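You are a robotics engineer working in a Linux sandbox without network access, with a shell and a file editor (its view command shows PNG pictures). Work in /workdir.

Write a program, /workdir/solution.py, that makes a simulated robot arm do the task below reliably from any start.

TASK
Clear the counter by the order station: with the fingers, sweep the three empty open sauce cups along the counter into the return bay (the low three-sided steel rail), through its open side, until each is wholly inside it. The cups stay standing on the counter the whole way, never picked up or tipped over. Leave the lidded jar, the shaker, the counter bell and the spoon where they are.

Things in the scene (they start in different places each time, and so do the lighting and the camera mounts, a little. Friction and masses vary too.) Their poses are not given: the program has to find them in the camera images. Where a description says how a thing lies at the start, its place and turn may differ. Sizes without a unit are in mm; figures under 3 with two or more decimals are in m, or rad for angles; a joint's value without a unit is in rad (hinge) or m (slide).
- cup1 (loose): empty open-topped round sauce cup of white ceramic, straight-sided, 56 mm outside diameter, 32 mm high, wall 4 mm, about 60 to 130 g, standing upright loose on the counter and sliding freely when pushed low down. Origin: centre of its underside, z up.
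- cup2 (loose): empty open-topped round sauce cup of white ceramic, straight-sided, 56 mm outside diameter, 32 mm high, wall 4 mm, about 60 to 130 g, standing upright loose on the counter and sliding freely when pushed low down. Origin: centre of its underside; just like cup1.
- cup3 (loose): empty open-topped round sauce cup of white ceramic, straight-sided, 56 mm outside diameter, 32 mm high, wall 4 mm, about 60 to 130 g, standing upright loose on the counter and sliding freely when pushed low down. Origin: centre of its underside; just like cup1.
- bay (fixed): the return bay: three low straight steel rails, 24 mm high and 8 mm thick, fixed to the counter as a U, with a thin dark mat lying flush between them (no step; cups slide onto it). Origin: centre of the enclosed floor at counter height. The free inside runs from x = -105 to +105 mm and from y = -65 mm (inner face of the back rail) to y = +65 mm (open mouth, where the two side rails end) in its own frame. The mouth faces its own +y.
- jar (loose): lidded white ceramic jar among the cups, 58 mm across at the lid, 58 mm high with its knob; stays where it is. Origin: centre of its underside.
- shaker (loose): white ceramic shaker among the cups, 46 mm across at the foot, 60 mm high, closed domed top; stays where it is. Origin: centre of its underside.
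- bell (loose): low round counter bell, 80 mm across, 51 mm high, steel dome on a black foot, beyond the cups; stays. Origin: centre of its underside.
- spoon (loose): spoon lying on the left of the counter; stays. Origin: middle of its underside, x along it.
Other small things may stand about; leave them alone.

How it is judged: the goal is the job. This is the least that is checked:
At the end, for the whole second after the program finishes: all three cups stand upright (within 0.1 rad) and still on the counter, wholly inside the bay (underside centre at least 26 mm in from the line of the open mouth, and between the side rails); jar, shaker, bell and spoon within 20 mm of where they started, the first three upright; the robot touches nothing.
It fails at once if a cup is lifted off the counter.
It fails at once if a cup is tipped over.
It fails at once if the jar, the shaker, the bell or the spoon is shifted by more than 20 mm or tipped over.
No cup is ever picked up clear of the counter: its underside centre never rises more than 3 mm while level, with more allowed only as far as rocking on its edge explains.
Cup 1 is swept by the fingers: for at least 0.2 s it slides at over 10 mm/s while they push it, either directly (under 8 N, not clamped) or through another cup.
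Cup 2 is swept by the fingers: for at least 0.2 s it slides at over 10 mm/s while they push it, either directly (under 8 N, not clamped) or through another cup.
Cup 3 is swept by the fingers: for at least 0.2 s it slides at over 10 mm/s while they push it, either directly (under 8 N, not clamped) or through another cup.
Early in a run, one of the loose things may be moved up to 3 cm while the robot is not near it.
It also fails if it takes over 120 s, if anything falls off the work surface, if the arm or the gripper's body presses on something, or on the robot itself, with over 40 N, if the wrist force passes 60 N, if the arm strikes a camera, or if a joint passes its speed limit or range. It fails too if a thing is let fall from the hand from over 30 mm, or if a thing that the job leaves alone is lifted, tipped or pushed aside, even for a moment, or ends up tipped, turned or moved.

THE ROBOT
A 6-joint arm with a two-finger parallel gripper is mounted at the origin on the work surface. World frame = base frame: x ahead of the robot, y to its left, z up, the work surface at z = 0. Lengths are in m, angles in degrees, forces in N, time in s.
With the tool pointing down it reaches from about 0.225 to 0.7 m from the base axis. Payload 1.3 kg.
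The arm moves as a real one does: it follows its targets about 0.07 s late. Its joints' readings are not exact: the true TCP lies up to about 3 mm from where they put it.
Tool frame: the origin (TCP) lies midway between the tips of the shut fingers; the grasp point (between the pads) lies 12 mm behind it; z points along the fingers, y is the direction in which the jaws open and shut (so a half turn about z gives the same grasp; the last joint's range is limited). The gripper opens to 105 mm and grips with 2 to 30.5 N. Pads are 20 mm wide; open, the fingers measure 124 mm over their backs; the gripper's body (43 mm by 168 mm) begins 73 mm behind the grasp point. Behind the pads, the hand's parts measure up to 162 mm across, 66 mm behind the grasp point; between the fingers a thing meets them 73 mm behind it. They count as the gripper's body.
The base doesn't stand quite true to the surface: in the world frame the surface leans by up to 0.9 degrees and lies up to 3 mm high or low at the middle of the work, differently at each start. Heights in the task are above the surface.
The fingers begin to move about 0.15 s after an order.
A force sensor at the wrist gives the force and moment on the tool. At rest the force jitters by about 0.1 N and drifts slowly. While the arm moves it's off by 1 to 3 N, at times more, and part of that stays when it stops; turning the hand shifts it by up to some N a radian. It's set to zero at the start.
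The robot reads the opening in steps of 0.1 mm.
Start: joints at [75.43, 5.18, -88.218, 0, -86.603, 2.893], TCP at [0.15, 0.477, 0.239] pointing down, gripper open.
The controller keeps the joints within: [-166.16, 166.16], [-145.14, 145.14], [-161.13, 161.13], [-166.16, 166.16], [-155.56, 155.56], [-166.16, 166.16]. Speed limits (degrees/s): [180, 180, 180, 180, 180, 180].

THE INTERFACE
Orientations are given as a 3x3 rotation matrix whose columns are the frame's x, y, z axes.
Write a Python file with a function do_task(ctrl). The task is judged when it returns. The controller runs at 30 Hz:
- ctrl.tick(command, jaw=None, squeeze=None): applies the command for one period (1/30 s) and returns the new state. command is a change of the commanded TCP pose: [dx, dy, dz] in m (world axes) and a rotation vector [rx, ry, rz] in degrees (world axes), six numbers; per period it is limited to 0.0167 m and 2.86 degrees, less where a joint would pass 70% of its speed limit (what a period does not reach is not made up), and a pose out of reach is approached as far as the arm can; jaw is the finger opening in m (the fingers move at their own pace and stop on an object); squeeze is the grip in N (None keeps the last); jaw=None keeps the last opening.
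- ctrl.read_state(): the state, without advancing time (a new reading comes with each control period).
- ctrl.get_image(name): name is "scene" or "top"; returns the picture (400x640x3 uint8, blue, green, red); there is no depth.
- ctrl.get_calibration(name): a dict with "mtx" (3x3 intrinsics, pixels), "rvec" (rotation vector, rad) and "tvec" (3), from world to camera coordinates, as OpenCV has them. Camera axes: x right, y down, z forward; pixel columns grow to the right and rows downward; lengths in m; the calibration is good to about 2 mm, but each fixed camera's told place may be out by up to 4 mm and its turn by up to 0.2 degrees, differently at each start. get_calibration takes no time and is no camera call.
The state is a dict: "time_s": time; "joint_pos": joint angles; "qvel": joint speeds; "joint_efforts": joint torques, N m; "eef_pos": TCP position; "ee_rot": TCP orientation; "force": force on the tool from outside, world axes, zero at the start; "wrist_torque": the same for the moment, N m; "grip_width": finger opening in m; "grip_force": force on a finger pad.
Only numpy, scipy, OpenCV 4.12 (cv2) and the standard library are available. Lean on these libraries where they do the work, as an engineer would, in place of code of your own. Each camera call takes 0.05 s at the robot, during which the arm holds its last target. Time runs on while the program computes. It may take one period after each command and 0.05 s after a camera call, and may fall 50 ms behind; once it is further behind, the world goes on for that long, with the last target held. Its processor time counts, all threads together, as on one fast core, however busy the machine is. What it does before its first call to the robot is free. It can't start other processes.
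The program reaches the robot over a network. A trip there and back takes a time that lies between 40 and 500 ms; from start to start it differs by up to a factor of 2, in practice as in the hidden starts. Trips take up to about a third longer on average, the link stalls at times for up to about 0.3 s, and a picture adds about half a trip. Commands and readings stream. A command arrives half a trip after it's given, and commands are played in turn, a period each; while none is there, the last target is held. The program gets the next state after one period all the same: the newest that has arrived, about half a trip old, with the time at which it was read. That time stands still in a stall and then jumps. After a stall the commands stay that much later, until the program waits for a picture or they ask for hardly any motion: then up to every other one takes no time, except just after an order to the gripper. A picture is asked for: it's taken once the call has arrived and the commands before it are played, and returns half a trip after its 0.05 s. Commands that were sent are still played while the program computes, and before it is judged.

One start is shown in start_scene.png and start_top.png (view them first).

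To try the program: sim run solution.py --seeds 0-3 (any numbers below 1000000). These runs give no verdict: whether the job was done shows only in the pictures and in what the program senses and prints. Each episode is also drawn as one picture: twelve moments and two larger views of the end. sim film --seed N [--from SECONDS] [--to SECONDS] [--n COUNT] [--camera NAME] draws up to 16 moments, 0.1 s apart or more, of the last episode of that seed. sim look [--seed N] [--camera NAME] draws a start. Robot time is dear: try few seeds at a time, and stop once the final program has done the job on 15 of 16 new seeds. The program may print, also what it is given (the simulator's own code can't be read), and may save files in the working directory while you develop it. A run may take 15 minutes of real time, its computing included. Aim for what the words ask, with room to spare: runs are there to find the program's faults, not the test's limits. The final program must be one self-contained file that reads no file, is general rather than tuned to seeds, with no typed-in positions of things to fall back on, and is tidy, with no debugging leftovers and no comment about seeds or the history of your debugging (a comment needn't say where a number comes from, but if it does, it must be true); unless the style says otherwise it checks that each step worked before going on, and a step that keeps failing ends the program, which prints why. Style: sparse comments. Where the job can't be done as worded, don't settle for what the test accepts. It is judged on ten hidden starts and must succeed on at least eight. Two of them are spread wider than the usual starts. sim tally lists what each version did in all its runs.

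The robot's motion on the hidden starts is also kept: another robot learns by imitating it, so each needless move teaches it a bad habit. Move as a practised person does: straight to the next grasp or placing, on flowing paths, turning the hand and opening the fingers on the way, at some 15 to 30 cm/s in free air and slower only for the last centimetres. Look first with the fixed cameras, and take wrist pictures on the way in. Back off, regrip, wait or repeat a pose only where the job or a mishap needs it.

View /workdir/start_scene.png

View /workdir/start_top.png

```bash
cd /workdir; ls -la; sim --help; nproc; python3 -c "import cv2,scipy,sys;print(cv2.__version__,scipy.__version__,sys.version)"
```

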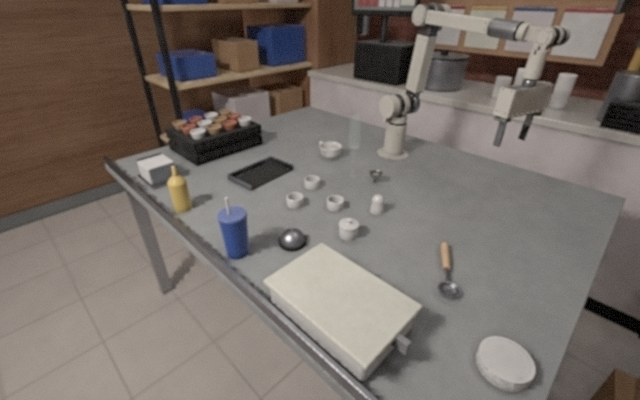

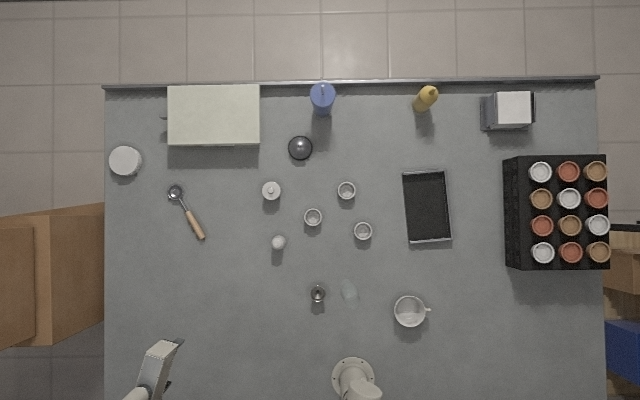

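```text
total 664
drwxr-xr-x  3 agent agent   4096 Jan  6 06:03 .
drwxr-xr-x 23 root  root    4096 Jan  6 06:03 ..
drwxr-xr-x  2 agent agent   4096 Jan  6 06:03 pics
-rw-r--r--  1 agent agent 340593 Jan  1  1970 start_scene.png
-rw-r--r--  1 agent agent 321478 Jan  1  1970 start_top.png
usage: sim [-h] {run,look,film,tally} ...

positional arguments:
  {run,look,film,tally}

options:
  -h, --help            show this help message and exit
4
4.12.0 1.16.1 3.13.15 (main, Aug  5 2026, 12:25:43) [GCC 15.3.0]
```

```bash
cd /workdir; for c in run look film tally; do sim $c --help; done; for s in 0 1 2 3 4 5; do sim look --seed $s --camera top; done; ls pics
```

```text
usage: sim run [-h] [--seeds SEEDS] [--film] program

positional arguments:
  program

options:
  -h, --help     show this help message and exit
  --seeds SEEDS
  --film
usage: sim look [-h] [--seed SEED] [--camera CAMERA]

options:
  -h, --help       show this help message and exit
  --seed SEED
  --camera CAMERA
usage: sim film [-h] [--seed SEED] [--from START] [--to STOP] [--n N]
                [--camera CAMERA]

options:
  -h, --help       show this help message and exit
  --seed SEED
  --from START
  --to STOP
  --n N
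  --camera CAMERA
usage: sim tally [-h] [program]

positional arguments:
  program

options:
  -h, --help  show this help message and exit
picture: /workdir/pics/look_1.png
picture: /workdir/pics/look_2.png
picture: /workdir/pics/look_3.png
picture: /workdir/pics/look_4.png
picture: /workdir/pics/look_5.png
picture: /workdir/pics/look_6.png
look_1.png
look_2.png
look_3.png
look_4.png
look_5.png
look_6.png
```

```bash
cd /workdir; python3 -c "
import cv2,numpy as np
im=[cv2.imread(f'pics/look_{i}.png') for i in range(1,7)]
print(im[0].shape)
cv2.imwrite('m.png',np.vstack([np.hstack(im[i:i+2]) for i in (0,2,4)]))"
```

View /workdir/m.png

```text
(400, 640, 3)
```

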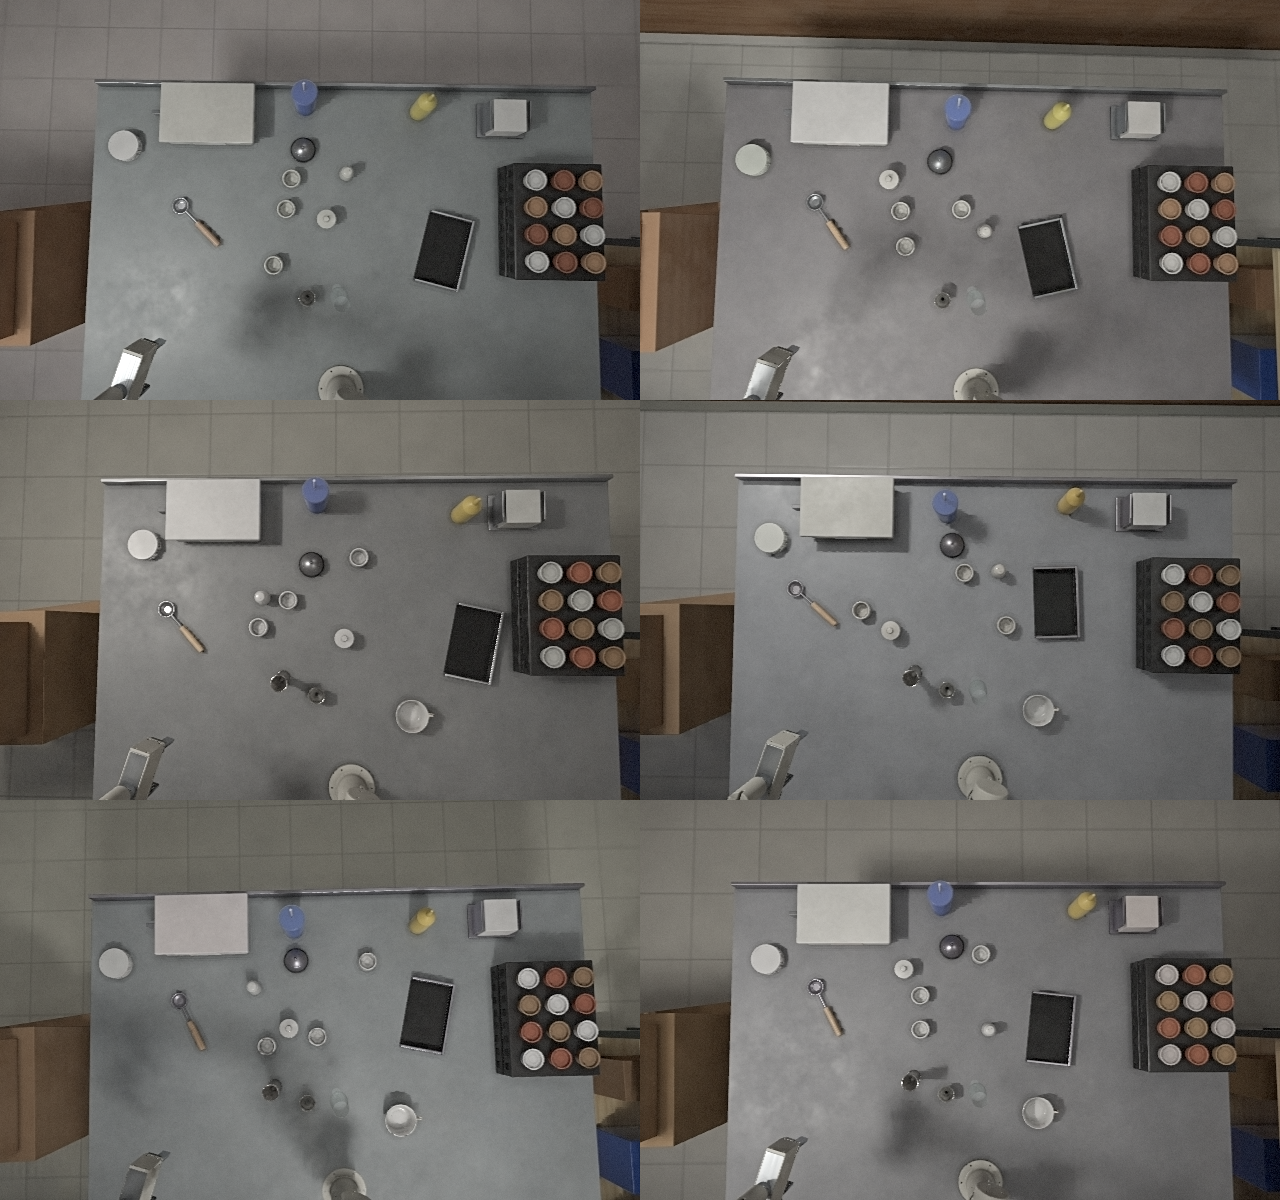

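```bash
cd /workdir; mkdir -p data; cat > cap.py <<'E'
import pickle, time, numpy as np
def do_task(ctrl):
    d={'state':ctrl.read_state()}
    for n in ('top','scene'):
        d[n+'_cal']=ctrl.get_calibration(n)
        d[n]=[ctrl.get_image(n) for _ in range(2)]
        print(n, ctrl.read_state()['time_s'])
    print(d['state'],d['top_cal'],d['scene_cal'])
    pickle.dump(d,open('/workdir/data/c_%d.pkl'%int(time.time()*1000),'wb'))
E
time sim run cap.py --seeds 0-1; ls data pics
```

```text
seed 0: ran (2.51 s)
  peaks (forces smoothed over 0.04 s; joint_speed as a share of its limit): {'wrist_N': 0.02, 'joint_speed': 0.0}
  printed:
    top 0.55
    scene 1.1083
    {'time_s': 0.0, 'joint_pos': array([ 7.54293281e+01,  5.21080121e+00, -8.82237918e+01,  7.03747082e-03,
           -8.66024894e+01,  2.89177912e+00]), 'qvel': array([ 0.04569902, -0.02075719, -0.05292731, -0.06199088, -0.07562176,
           -0.00096088]), 'joint_efforts': array([ 2.06724150e-03, -9.28022957e+00,  1.01689762e+01, -3.59932017e-01,
           -9.50335813e-03,  8.42047952e-03]), 'eef_pos': array([0.15000702, 0.47694666, 0.23817883]), 'ee_rot': array([[ 3.00087604e-01,  9.53911605e-01, -2.81488585e-04],
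           [ 9.53911424e-01, -3.00087722e-01, -5.95547329e-04],
           [-6.52570777e-04, -8.97988067e-05, -9.99999783e-01]]), 'force': array([0., 0., 0.]), 'wrist_torque': array([-8.56671590e-05, -1.20536430e-03,  7.29137398e-04]), 'grip_force': 0.0, 'grip_width': 0.105084} {'mtx': array([[374.2352524 ,   0.        , 315.7414827 ],
           [  0.        , 374.2352524 , 201.53149104],
           [  0.        ,   0.        ,   1.        ]]), 'rvec': array([ 2.19848481, -2.17170815,  0.05757494]), 'tvec': array([0.07757553, 0.57202433, 1.15632498])} {'mtx': array([[331.65696809,   0.        , 316.85095928],
           [  0.        , 331.65696809, 198.72935849],
           [  0.        ,   0.        ,   1.        ]]), 'rvec': array([ 0.95657018,  2.2896072 , -1.21515819]), 'tvec': array([ 0.33489267, -0.22776234,  1.48054445])}
seed 1: ran (2.59 s)
  peaks (forces smoothed over 0.04 s; joint_speed as a share of its limit): {'wrist_N': 0.01, 'joint_speed': 0.0}
  printed:
    top 0.5583
    scene 1.2083
    {'time_s': 0.0, 'joint_pos': array([ 7.54305619e+01,  5.21097893e+00, -8.82249006e+01,  6.52449174e-03,
           -8.66025350e+01,  2.89381204e+00]), 'qvel': array([-0.02466695,  0.02152231, -0.00935802, -0.01372168,  0.07144477,
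            0.07807605]), 'joint_efforts': array([ -0.09651612, -11.72108352,  10.2013802 ,  -0.36958071,
             0.02824581,   0.01956529]), 'eef_pos': array([0.14999764, 0.47694324, 0.23816851]), 'ee_rot': array([[ 3.00100398e-01,  9.53907581e-01, -2.78674485e-04],
           [ 9.53907383e-01, -3.00100517e-01, -6.20304566e-04],
           [-6.75343585e-04, -7.96760018e-05, -9.99999769e-01]]), 'force': array([0., 0., 0.]), 'wrist_torque': array([0.01397086, 0.00931337, 0.00526437]), 'grip_force': 0.0, 'grip_width': 0.105084} {'mtx': array([[374.2352524 ,   0.        , 315.7414827 ],
           [  0.        , 374.2352524 , 201.53149104],
           [  0.        ,   0.        ,   1.        ]]), 'rvec': array([ 2.22454478, -2.1908021 ,  0.08693643]), 'tvec': array([0.06463321, 0.57590027, 1.14566297])} {'mtx': array([[331.65696809,   0.        , 316.85095928],
           [  0.        , 331.65696809, 198.72935849],
           [  0.        ,   0.        ,   1.        ]]), 'rvec': array([ 0.94178691,  2.31870927, -1.24558068]), 'tvec': array([ 0.36749349, -0.24503382,  1.4692627 ])}
2 run
data:
c_1799215495102.pkl
c_1799215495503.pkl

pics:
look_1.png
look_2.png
look_3.png
look_4.png
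look_5.png
look_6.png

real	0m8.648s
user	0m0.077s
sys	0m0.017s
```

```bash
cd /workdir; cat > cap.py <<'E'
import pickle, time, numpy as np
def do_task(ctrl):
    d={'state':ctrl.read_state()}
    for n in ('top','scene'):
        d[n+'_cal']=ctrl.get_calibration(n)
        d[n]=[ctrl.get_image(n)]
    pickle.dump(d,open('/workdir/data/c_%d.pkl'%int(time.time()*1000),'wb'))
E
python3 -c "
import cv2,numpy as np,pickle,glob
r=[]
for f in sorted(glob.glob('data/*.pkl')):
    d=pickle.load(open(f,'rb'))
    a=d['top'][0][120:340,220:490]; b=d['scene'][0][90:310,190:460]
    print(np.std(d['top'][0].astype(float)-d['top'][1]))
    r.append(np.hstack([cv2.resize(x,None,fx=3,fy=3,interpolation=cv2.INTER_CUBIC) for x in (a,b)]))
    for n in ('top','scene'):
        c=d[n+'_cal'];R=cv2.Rodrigues(c['rvec'])[0];print(-R.T@c['tvec'])
cv2.imwrite('m.png',np.vstack(r))"
```

View /workdir/m.png

```text
3.1720405212158953
[0.51408752 0.1037004  1.17189695]
[1.20202023 0.72770596 0.61596861]
3.182316182529414
[0.49801658 0.07287883 1.19037197]
[1.21119483 0.70179504 0.62970744]
```

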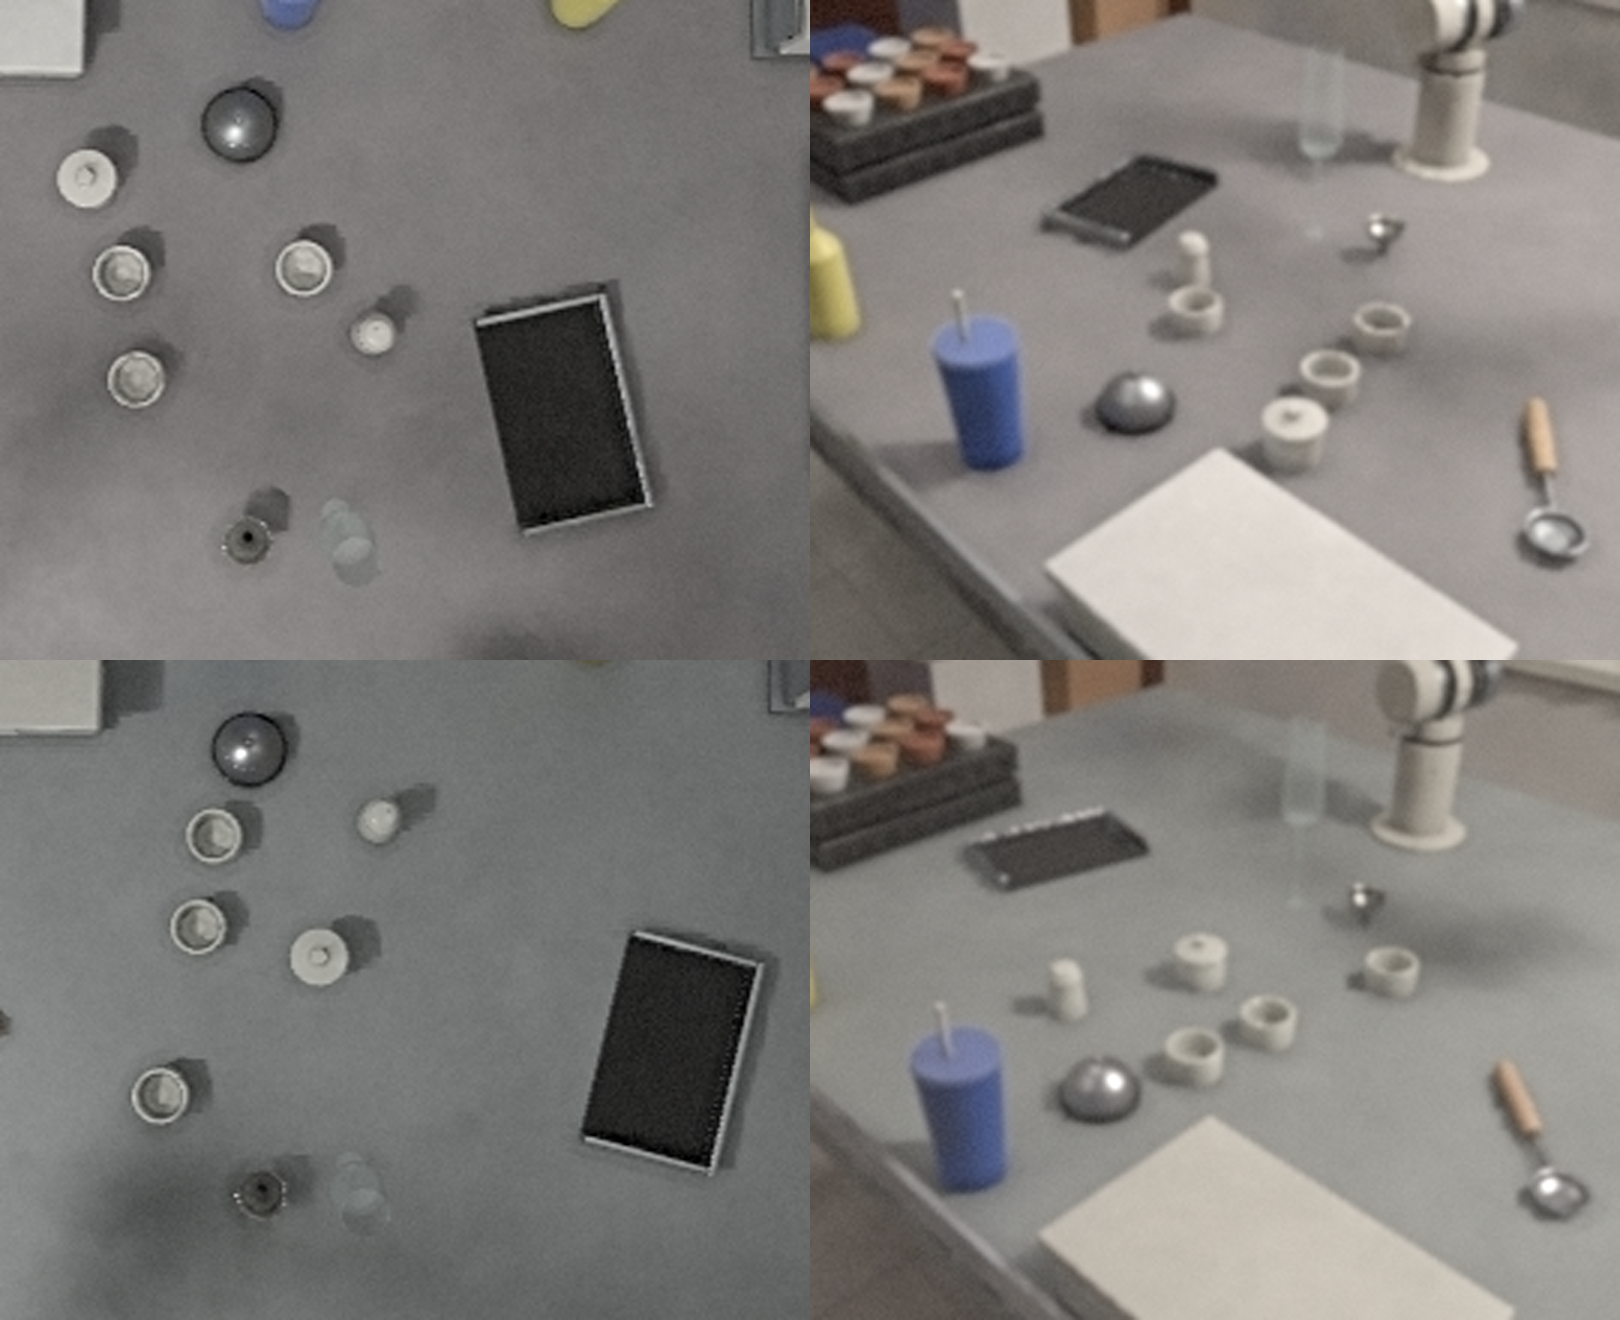

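```bash
cd /workdir; sim run cap.py --seeds 2-25 | grep -c ran; cat > mont.py <<'E'
import cv2,numpy as np,pickle,glob
D=[pickle.load(open(f,'rb')) for f in sorted(glob.glob('data/c_*.pkl'))]
def ortho(d,n,z=0,res=0.002):
    c=d[n+'_cal'];R=cv2.Rodrigues(c['rvec'])[0]
    A=np.array([[0,-res,0.9],[-res,0,0.55],[0,0,1]])
    H=c['mtx']@np.c_[R[:,:2],R[:,2]*z+c['tvec']]@A
    return cv2.warpPerspective(d[n][0],H,(int(1.05/res),int(.8/res)),flags=cv2.INTER_CUBIC|cv2.WARP_INVERSE_MAP)
if __name__=='__main__':
  for k in range(2):
    im=[ortho(d,'top') for d in D[2+12*k:14+12*k]]
    cv2.imwrite(f'm{k}.png',np.vstack([np.hstack(im[i:i+3]) for i in range(0,12,3)]))
  im=[cv2.resize(d['scene'][0][70:320,150:500],None,fx=1.5,fy=1.5,interpolation=cv2.INTER_CUBIC) for d in D[2:14]]
  cv2.imwrite(f'm2.png',np.vstack([np.hstack(im[i:i+3]) for i in range(0,12,3)]))
E
python3 mont.py
```

View /workdir/m0.png

View /workdir/m1.png

View /workdir/m2.png

```text
24
```

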